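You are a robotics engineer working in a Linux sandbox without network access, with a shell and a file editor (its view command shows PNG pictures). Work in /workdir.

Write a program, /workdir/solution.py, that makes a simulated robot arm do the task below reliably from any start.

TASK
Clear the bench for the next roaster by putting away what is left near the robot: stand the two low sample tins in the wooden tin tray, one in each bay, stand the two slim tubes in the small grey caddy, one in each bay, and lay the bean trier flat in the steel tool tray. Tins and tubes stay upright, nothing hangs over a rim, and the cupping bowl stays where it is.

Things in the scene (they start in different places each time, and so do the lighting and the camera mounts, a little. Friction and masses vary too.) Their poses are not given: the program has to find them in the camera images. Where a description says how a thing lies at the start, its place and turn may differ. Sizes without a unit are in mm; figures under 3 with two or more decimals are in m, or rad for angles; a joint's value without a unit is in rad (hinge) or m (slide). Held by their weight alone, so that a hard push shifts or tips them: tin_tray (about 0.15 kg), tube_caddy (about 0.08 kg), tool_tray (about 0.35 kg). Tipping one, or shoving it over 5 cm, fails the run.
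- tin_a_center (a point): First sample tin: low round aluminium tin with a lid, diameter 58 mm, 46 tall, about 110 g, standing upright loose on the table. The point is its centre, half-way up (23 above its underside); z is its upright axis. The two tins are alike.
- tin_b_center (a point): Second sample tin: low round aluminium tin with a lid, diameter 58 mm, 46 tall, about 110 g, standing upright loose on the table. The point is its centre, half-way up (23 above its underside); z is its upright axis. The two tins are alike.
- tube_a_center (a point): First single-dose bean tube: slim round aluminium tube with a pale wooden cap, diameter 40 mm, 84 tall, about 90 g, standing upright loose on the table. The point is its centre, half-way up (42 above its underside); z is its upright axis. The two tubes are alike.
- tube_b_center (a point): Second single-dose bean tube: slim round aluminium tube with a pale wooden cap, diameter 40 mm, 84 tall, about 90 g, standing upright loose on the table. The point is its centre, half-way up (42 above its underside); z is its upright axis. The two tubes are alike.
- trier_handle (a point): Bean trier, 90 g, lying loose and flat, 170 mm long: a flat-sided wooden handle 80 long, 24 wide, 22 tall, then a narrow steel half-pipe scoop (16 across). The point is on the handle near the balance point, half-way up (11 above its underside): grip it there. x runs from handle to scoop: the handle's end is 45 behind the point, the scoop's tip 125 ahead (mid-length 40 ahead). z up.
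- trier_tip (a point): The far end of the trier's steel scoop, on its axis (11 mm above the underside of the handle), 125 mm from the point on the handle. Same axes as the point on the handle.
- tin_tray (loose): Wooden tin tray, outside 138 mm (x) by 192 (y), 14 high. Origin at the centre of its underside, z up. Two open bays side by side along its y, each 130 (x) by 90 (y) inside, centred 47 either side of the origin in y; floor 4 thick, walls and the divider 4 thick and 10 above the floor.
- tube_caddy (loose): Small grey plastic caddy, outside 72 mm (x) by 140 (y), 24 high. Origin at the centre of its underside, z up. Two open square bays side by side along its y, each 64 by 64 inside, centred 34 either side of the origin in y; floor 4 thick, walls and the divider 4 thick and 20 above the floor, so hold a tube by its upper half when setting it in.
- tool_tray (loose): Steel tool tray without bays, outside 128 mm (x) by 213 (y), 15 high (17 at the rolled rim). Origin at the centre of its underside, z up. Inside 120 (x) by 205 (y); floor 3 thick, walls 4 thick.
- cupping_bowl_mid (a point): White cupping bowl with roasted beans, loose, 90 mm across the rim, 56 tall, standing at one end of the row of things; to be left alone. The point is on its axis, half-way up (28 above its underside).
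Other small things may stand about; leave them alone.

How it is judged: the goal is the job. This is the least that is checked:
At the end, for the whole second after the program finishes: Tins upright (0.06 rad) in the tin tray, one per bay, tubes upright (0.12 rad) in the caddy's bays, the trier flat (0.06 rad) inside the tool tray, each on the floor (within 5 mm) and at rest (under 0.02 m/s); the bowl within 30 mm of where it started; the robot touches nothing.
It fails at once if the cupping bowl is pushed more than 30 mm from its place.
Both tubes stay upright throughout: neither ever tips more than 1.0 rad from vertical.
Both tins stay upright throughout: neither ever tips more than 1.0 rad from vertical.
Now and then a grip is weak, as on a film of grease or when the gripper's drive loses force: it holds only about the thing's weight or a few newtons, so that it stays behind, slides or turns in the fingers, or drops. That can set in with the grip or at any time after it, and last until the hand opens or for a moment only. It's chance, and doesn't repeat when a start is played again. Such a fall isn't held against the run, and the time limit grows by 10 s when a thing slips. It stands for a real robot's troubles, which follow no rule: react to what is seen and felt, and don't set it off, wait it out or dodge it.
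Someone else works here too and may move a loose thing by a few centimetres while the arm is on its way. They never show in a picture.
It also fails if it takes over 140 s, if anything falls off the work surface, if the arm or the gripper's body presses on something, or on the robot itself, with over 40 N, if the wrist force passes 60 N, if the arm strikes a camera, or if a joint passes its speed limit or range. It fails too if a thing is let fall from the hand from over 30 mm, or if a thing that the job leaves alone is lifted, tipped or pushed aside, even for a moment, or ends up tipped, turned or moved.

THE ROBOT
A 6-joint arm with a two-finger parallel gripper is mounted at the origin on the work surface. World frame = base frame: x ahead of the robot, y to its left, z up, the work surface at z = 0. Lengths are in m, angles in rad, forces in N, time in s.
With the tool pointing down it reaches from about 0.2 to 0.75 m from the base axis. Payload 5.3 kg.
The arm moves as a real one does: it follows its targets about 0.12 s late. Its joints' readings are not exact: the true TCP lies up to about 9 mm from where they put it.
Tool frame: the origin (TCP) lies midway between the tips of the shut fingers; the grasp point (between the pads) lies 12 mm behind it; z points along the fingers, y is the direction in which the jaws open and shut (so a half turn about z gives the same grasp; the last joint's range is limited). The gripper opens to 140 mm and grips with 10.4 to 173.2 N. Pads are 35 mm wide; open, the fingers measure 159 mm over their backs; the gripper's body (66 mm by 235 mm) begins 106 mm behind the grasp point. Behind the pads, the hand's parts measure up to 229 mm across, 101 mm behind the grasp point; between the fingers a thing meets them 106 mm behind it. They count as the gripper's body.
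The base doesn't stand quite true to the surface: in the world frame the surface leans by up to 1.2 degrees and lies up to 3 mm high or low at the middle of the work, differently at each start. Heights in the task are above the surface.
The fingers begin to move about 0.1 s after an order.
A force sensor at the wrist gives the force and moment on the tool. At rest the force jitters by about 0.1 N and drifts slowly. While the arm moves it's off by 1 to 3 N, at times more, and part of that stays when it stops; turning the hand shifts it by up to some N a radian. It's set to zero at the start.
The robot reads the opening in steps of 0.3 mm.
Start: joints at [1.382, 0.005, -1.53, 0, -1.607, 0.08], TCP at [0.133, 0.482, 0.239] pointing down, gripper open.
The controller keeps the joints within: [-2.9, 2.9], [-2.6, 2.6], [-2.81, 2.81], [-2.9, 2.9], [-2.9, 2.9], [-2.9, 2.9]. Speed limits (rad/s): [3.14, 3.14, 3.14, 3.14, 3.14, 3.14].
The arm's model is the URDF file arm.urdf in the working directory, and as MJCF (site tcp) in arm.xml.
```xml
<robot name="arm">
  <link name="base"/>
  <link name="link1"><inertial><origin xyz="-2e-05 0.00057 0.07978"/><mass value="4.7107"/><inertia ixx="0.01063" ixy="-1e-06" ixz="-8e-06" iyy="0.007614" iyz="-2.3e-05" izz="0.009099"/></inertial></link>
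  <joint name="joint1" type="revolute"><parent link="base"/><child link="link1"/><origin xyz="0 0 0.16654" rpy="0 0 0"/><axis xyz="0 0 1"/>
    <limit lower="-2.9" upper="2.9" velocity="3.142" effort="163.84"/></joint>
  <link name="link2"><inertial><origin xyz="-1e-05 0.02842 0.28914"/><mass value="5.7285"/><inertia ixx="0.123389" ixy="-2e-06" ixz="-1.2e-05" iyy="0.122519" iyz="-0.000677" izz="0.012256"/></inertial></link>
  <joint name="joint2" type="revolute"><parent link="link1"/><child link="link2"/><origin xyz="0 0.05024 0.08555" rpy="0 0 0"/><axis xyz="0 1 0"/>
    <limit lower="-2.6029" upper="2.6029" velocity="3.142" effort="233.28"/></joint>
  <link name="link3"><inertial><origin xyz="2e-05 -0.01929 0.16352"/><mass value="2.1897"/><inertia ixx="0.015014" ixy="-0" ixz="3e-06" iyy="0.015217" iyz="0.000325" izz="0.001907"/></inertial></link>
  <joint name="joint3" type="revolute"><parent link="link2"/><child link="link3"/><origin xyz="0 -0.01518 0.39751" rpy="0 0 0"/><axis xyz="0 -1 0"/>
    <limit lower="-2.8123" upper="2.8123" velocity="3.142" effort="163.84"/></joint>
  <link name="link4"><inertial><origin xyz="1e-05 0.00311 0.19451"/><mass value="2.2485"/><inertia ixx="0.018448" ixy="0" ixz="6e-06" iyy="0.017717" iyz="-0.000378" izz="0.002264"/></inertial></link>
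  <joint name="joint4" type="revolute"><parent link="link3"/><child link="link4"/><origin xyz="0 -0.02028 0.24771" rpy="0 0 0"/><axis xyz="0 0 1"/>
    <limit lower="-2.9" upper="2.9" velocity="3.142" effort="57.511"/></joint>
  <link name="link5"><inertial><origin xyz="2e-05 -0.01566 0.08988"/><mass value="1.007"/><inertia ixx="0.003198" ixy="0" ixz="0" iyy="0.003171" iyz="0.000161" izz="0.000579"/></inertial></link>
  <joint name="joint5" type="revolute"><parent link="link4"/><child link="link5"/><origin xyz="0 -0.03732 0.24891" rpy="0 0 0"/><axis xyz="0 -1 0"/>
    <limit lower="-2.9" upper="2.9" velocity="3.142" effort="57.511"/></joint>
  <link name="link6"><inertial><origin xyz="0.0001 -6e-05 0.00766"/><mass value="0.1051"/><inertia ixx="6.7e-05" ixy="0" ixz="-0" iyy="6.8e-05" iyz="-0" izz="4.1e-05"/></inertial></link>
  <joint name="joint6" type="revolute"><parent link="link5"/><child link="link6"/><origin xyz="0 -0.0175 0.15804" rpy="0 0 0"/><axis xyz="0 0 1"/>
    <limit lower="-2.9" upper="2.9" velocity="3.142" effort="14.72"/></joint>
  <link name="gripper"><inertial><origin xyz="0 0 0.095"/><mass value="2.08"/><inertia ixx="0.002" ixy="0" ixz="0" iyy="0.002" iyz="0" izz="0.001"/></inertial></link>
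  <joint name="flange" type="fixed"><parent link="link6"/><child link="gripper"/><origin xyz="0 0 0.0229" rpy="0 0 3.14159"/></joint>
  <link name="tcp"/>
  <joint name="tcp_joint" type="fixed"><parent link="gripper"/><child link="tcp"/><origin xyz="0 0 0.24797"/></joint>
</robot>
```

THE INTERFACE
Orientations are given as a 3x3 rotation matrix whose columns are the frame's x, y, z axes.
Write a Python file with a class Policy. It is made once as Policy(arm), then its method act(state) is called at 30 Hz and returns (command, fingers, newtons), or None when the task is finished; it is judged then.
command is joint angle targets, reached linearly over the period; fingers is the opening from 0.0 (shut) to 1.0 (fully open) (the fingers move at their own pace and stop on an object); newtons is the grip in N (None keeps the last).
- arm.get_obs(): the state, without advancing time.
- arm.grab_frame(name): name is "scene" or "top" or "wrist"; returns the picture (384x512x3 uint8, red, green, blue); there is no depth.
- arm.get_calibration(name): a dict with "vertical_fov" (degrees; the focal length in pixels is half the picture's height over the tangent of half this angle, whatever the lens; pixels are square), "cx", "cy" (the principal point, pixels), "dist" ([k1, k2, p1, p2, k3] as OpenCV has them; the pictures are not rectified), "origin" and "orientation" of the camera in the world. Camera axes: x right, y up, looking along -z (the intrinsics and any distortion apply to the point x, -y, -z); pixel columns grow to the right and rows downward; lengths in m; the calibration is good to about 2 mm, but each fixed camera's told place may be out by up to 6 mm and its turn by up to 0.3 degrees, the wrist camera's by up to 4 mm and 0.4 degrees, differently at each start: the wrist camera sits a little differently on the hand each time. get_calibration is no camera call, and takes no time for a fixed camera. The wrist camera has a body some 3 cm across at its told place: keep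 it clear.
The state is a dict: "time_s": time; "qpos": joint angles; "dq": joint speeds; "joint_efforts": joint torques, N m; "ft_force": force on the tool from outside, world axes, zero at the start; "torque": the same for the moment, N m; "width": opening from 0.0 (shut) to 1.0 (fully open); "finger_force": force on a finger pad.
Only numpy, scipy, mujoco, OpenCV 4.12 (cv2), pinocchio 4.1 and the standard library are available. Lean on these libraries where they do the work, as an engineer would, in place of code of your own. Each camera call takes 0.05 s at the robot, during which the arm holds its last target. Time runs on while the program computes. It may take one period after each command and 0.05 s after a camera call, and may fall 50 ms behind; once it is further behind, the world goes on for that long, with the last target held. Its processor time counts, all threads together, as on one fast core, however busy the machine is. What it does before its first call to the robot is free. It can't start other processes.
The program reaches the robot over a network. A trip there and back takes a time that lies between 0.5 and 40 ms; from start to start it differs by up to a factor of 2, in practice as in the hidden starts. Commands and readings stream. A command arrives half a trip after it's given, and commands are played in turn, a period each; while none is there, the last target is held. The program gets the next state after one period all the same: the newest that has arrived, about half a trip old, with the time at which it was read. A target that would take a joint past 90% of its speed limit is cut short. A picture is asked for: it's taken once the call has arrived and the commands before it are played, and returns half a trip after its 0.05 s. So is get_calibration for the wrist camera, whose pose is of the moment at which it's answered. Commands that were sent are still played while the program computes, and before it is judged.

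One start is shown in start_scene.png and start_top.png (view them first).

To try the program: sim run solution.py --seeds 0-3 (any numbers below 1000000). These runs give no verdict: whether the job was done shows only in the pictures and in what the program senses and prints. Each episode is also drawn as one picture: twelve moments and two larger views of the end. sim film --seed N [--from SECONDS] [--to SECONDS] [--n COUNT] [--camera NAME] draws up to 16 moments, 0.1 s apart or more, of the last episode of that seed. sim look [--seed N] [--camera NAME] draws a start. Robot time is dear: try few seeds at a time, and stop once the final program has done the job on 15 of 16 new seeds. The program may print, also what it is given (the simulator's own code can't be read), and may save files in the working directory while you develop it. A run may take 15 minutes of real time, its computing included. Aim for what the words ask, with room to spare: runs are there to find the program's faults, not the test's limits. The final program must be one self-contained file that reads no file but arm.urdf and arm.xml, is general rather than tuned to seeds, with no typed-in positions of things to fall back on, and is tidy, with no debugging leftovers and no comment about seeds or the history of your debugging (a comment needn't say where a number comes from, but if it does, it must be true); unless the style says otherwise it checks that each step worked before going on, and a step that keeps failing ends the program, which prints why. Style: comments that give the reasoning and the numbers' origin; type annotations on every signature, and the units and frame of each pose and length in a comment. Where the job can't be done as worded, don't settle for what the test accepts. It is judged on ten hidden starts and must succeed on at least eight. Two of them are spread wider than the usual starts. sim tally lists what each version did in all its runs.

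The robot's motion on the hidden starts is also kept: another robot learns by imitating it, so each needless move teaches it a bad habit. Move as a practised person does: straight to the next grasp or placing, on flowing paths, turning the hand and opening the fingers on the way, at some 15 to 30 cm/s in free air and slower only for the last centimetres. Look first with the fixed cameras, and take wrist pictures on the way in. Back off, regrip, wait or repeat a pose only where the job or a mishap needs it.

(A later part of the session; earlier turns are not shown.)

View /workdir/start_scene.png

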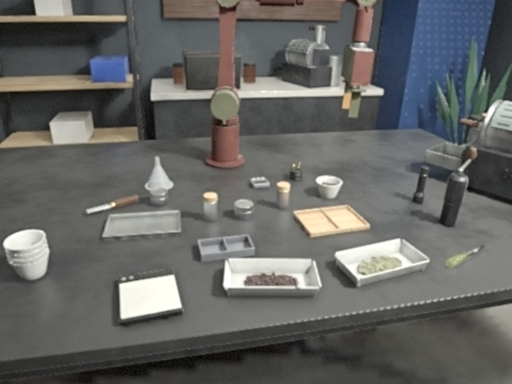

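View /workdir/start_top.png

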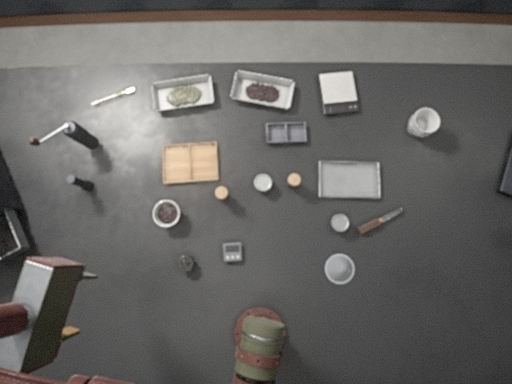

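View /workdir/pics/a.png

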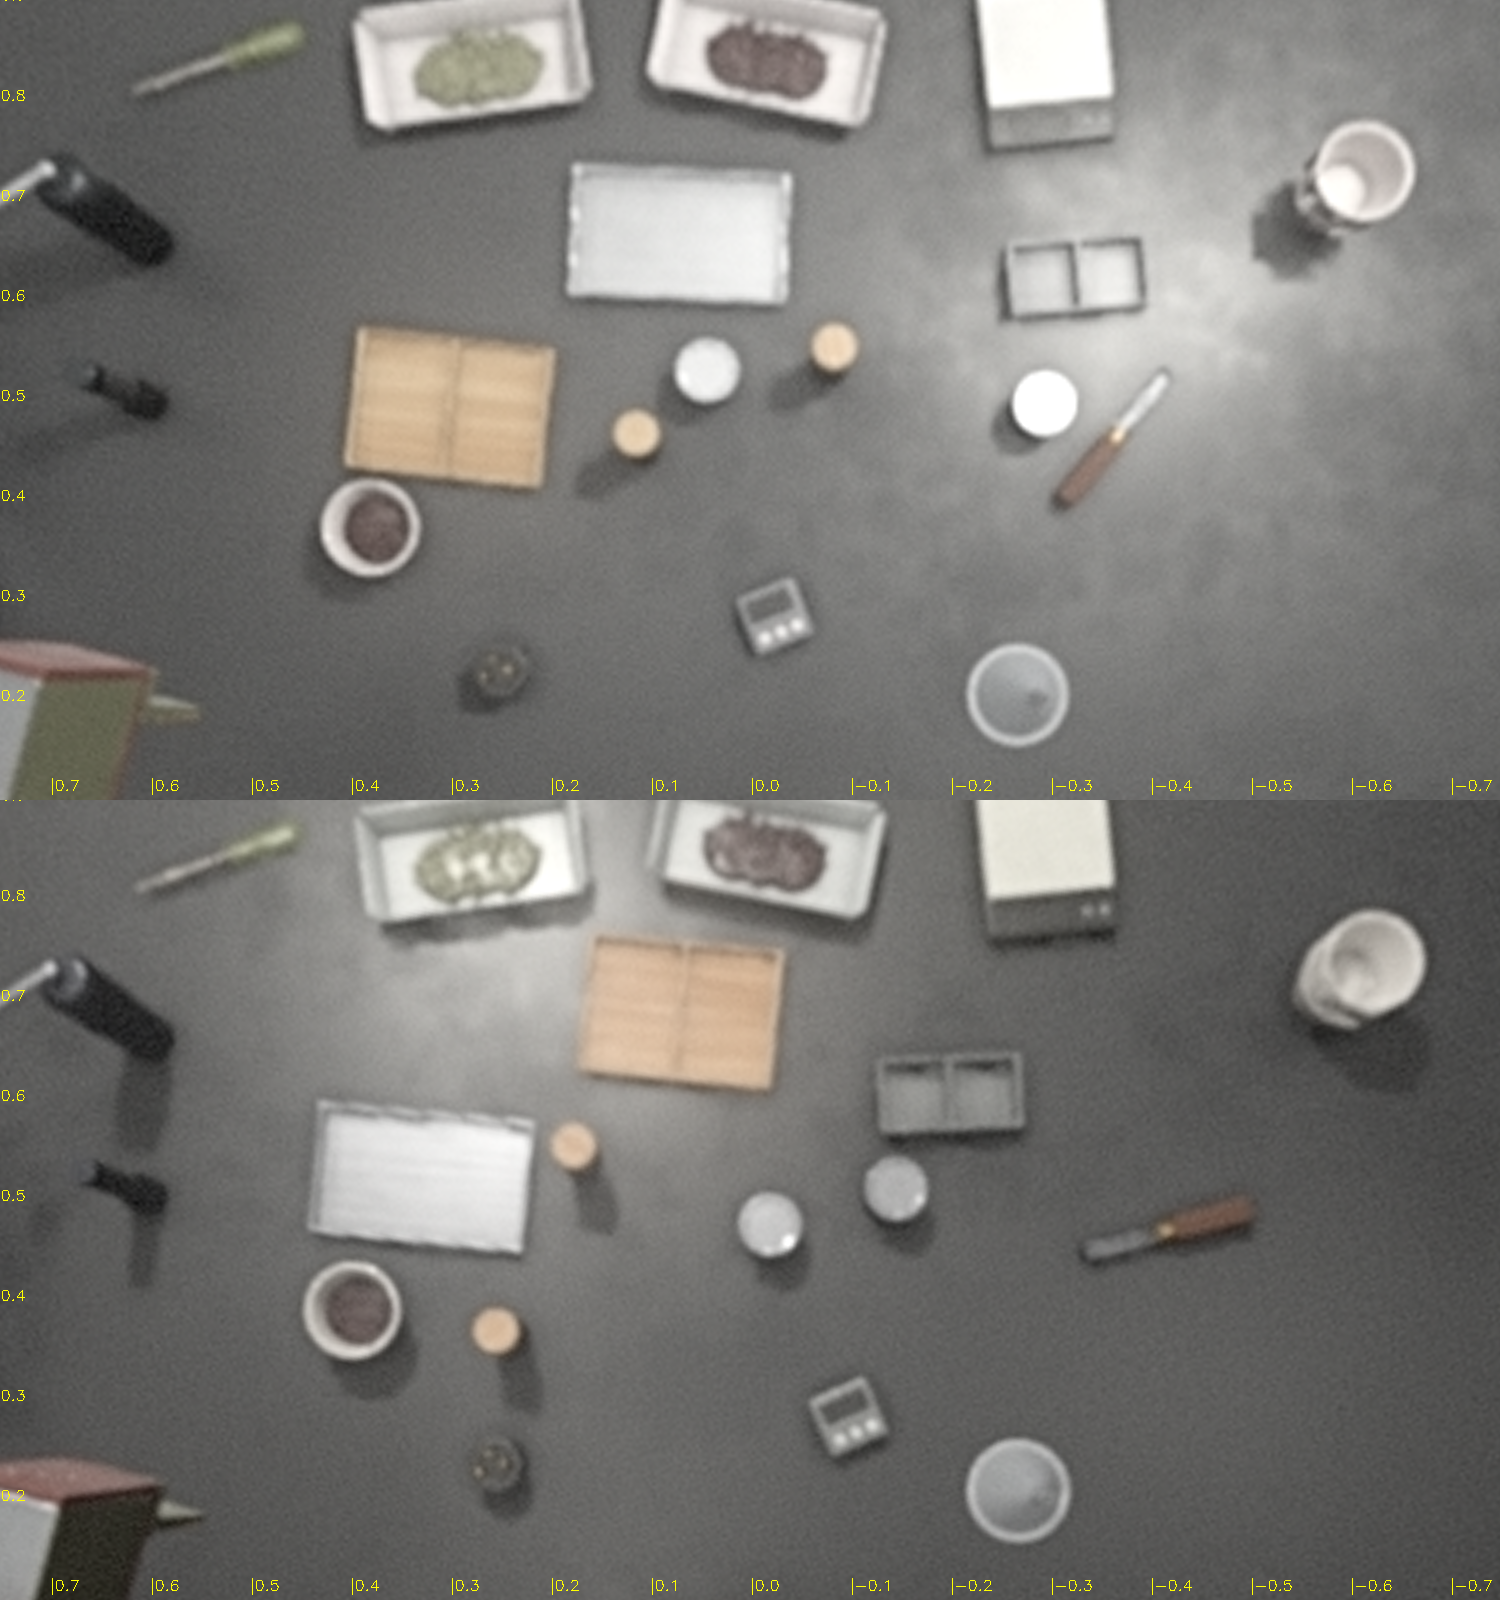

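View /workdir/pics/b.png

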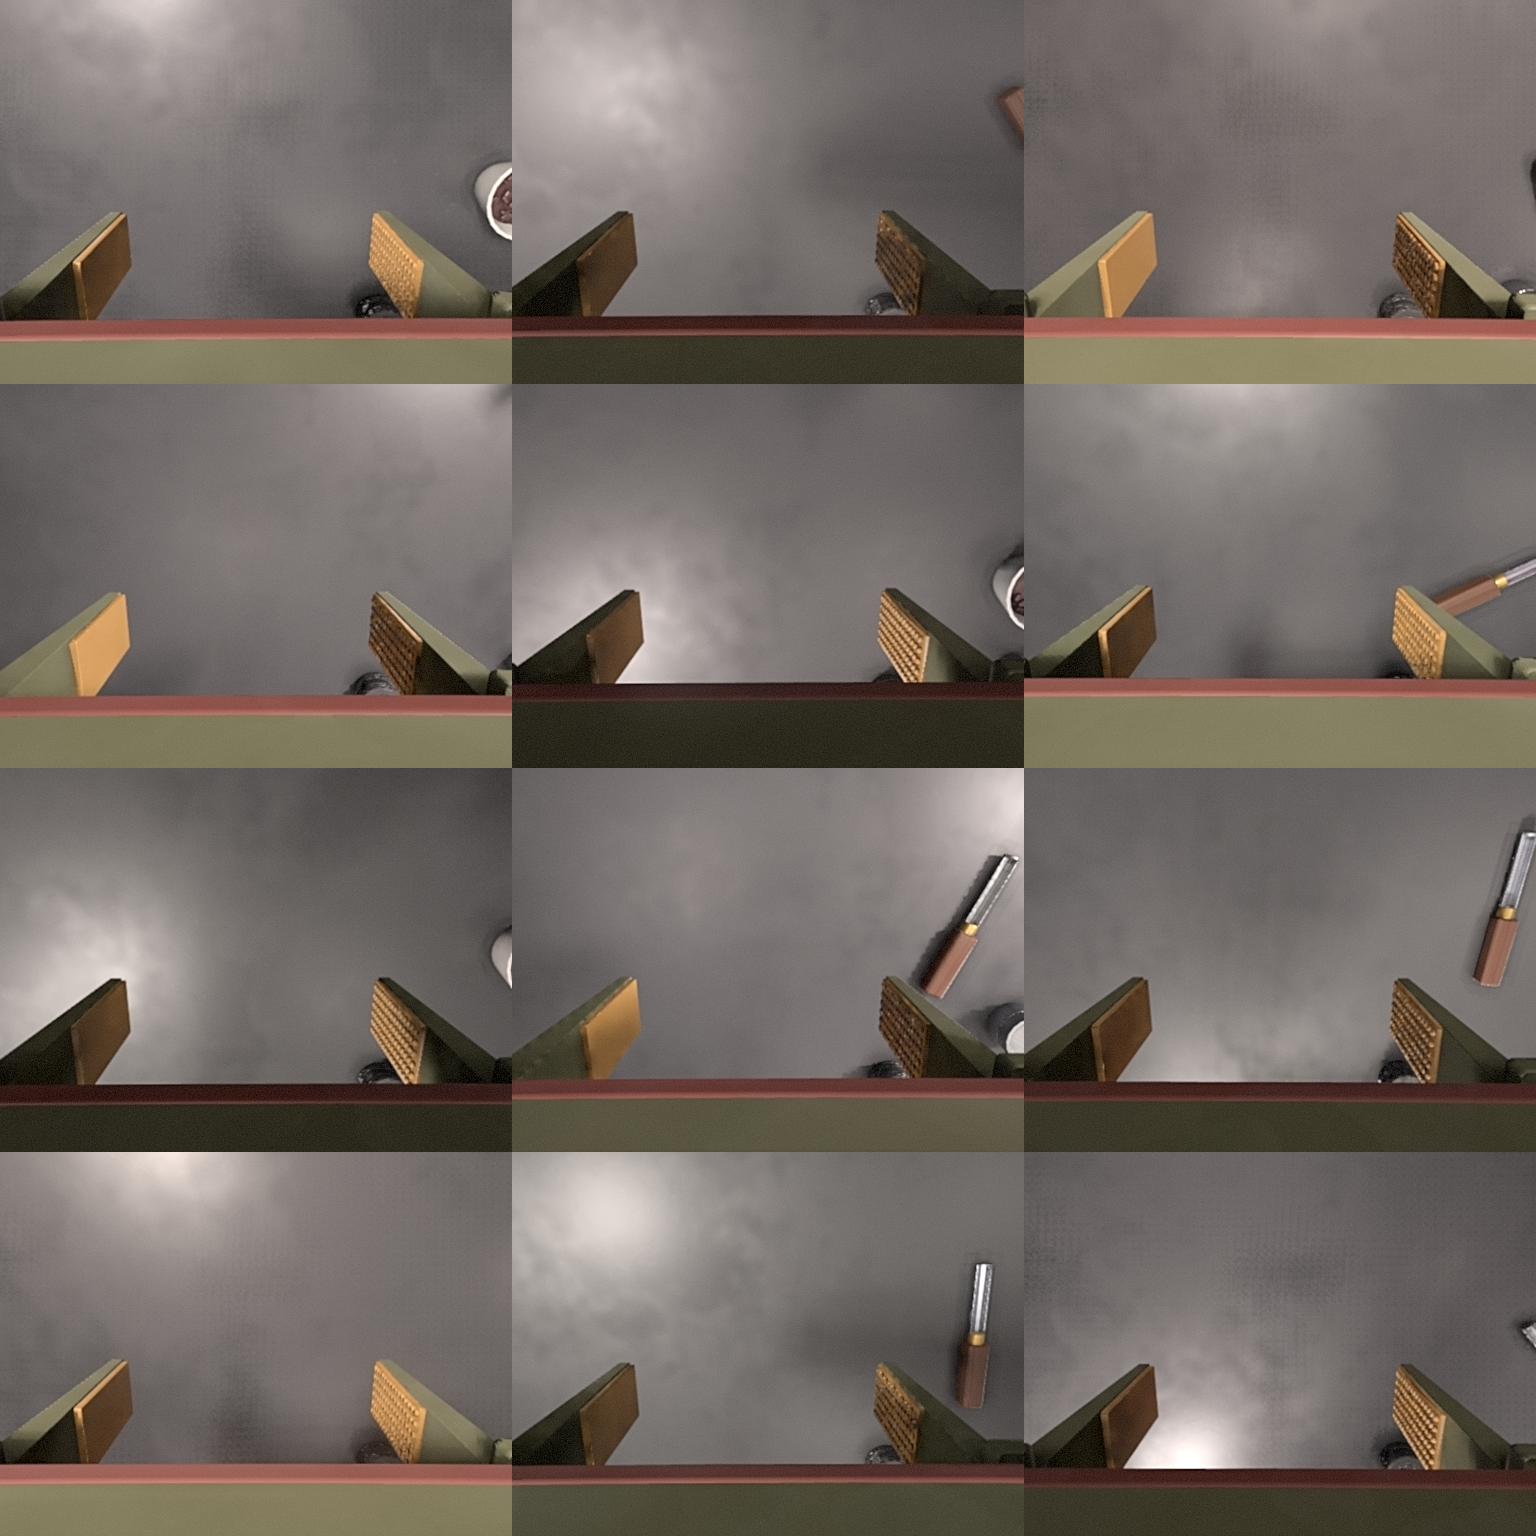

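```bash
cd /workdir; cat > t1.py <<'E'
import pickle,cv2,numpy as np, mujoco
np.set_printoptions(precision=5,suppress=True)
m=mujoco.MjModel.from_xml_path('arm.xml'); D=mujoco.MjData(m)
for s in (0,3,5):
    d=pickle.load(open(f'data/s{s}.pkl','rb'))
    D.qpos[:]=d['st']['qpos']; mujoco.mj_kinematics(m,D); p=D.site_xpos[0]; R=D.site_xmat[0].reshape(3,3)
    c=d['wrist_cal']; t=R.T@(c['origin']-p); Rc=R.T@c['orientation']
    print(p,R,t,Rc,sep='\n')
f=192/np.tan(np.radians(c['vertical_fov'])/2)
def proj(P):
    cc=(np.array(P)-t)@Rc; x=cc[...,0]/-cc[...,2]; y=cc[...,1]/cc[...,2]
    k=1+c['dist'][0]*(x*x+y*y)
    return np.stack([f*x*k+c['cx'],f*y*k+c['cy']],-1)
P=[[x,y,z] for x in(-.0175,.0175) for y in (-.07,.07,.0795) for z in (0,-.024,-.05)]
for a,b in zip(P,proj(P)): print(a,b)
ims=[]
for s in (0,3,9):
    im=pickle.load(open(f'data/s{s}.pkl','rb'))['wrist'][190:350,:,::-1]
    im=cv2.resize(im,None,fx=4,fy=4,interpolation=cv2.INTER_CUBIC)
    for b in proj(P): cv2.circle(im,(int(b[0]*4+1.5),int((b[1]-190)*4+1.5)),3,(255,0,0),-1)
    ims.append(im)
cv2.imwrite('pics/a.png',np.vstack(ims))
E
python t1.py
```

View /workdir/pics/a.png

```text
[0.13266 0.48182 0.23803]
[[ 0.26555  0.9641  -0.00034]
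 [ 0.9641  -0.26555 -0.00088]
 [-0.00094 -0.00009 -1.     ]]
[ 0.08437  0.00337 -0.20806]
[[-0.00043  0.96531  0.26109]
 [ 1.       0.00061 -0.0006 ]
 [-0.00074  0.26109 -0.96531]]
[0.13266 0.48182 0.23802]
[[ 0.26557  0.96409 -0.00032]
 [ 0.96409 -0.26557 -0.00089]
 [-0.00095 -0.00008 -1.     ]]
[ 0.08437  0.00337 -0.20807]
[[-0.00042  0.96532  0.26108]
 [ 1.       0.0006  -0.0006 ]
 [-0.00073  0.26108 -0.96532]]
[0.13265 0.48182 0.23803]
[[ 0.26555  0.9641  -0.00033]
 [ 0.9641  -0.26555 -0.00089]
 [-0.00094 -0.00008 -1.     ]]
[ 0.08437  0.00338 -0.20807]
[[-0.00044  0.96532  0.26109]
 [ 1.       0.00061 -0.00058]
 [-0.00072  0.26109 -0.96532]]
[-0.0175, -0.07, 0] [131.48813 259.79415]
[-0.0175, -0.07, -0.024] [117.45215 279.91304]
[-0.0175, -0.07, -0.05] [ 98.07151 307.66808]
[-0.0175, 0.07, 0] [365.67474 259.59958]
[-0.0175, 0.07, -0.024] [378.41747 279.67647]
[-0.0175, 0.07, -0.05] [396.00526 307.36382]
[-0.0175, 0.0795, 0] [381.61758 259.62318]
[-0.0175, 0.0795, -0.024] [396.19796 279.71844]
[-0.0175, 0.0795, -0.05] [416.33049 307.44077]
[0.0175, -0.07, 0] [126.37514 203.96989]
[0.0175, -0.07, -0.024] [111.11298 218.3297 ]
[0.0175, -0.07, -0.05] [ 89.82388 238.34153]
[0.0175, 0.07, 0] [370.24414 203.80812]
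[0.0175, 0.07, -0.024] [384.0896  218.13503]
[0.0175, 0.07, -0.05] [403.39365 238.09354]
[0.0175, 0.0795, 0] [386.85105 203.80679]
[0.0175, 0.0795, -0.024] [402.69616 218.14361]
[0.0175, 0.0795, -0.05] [424.79893 238.12324]
```

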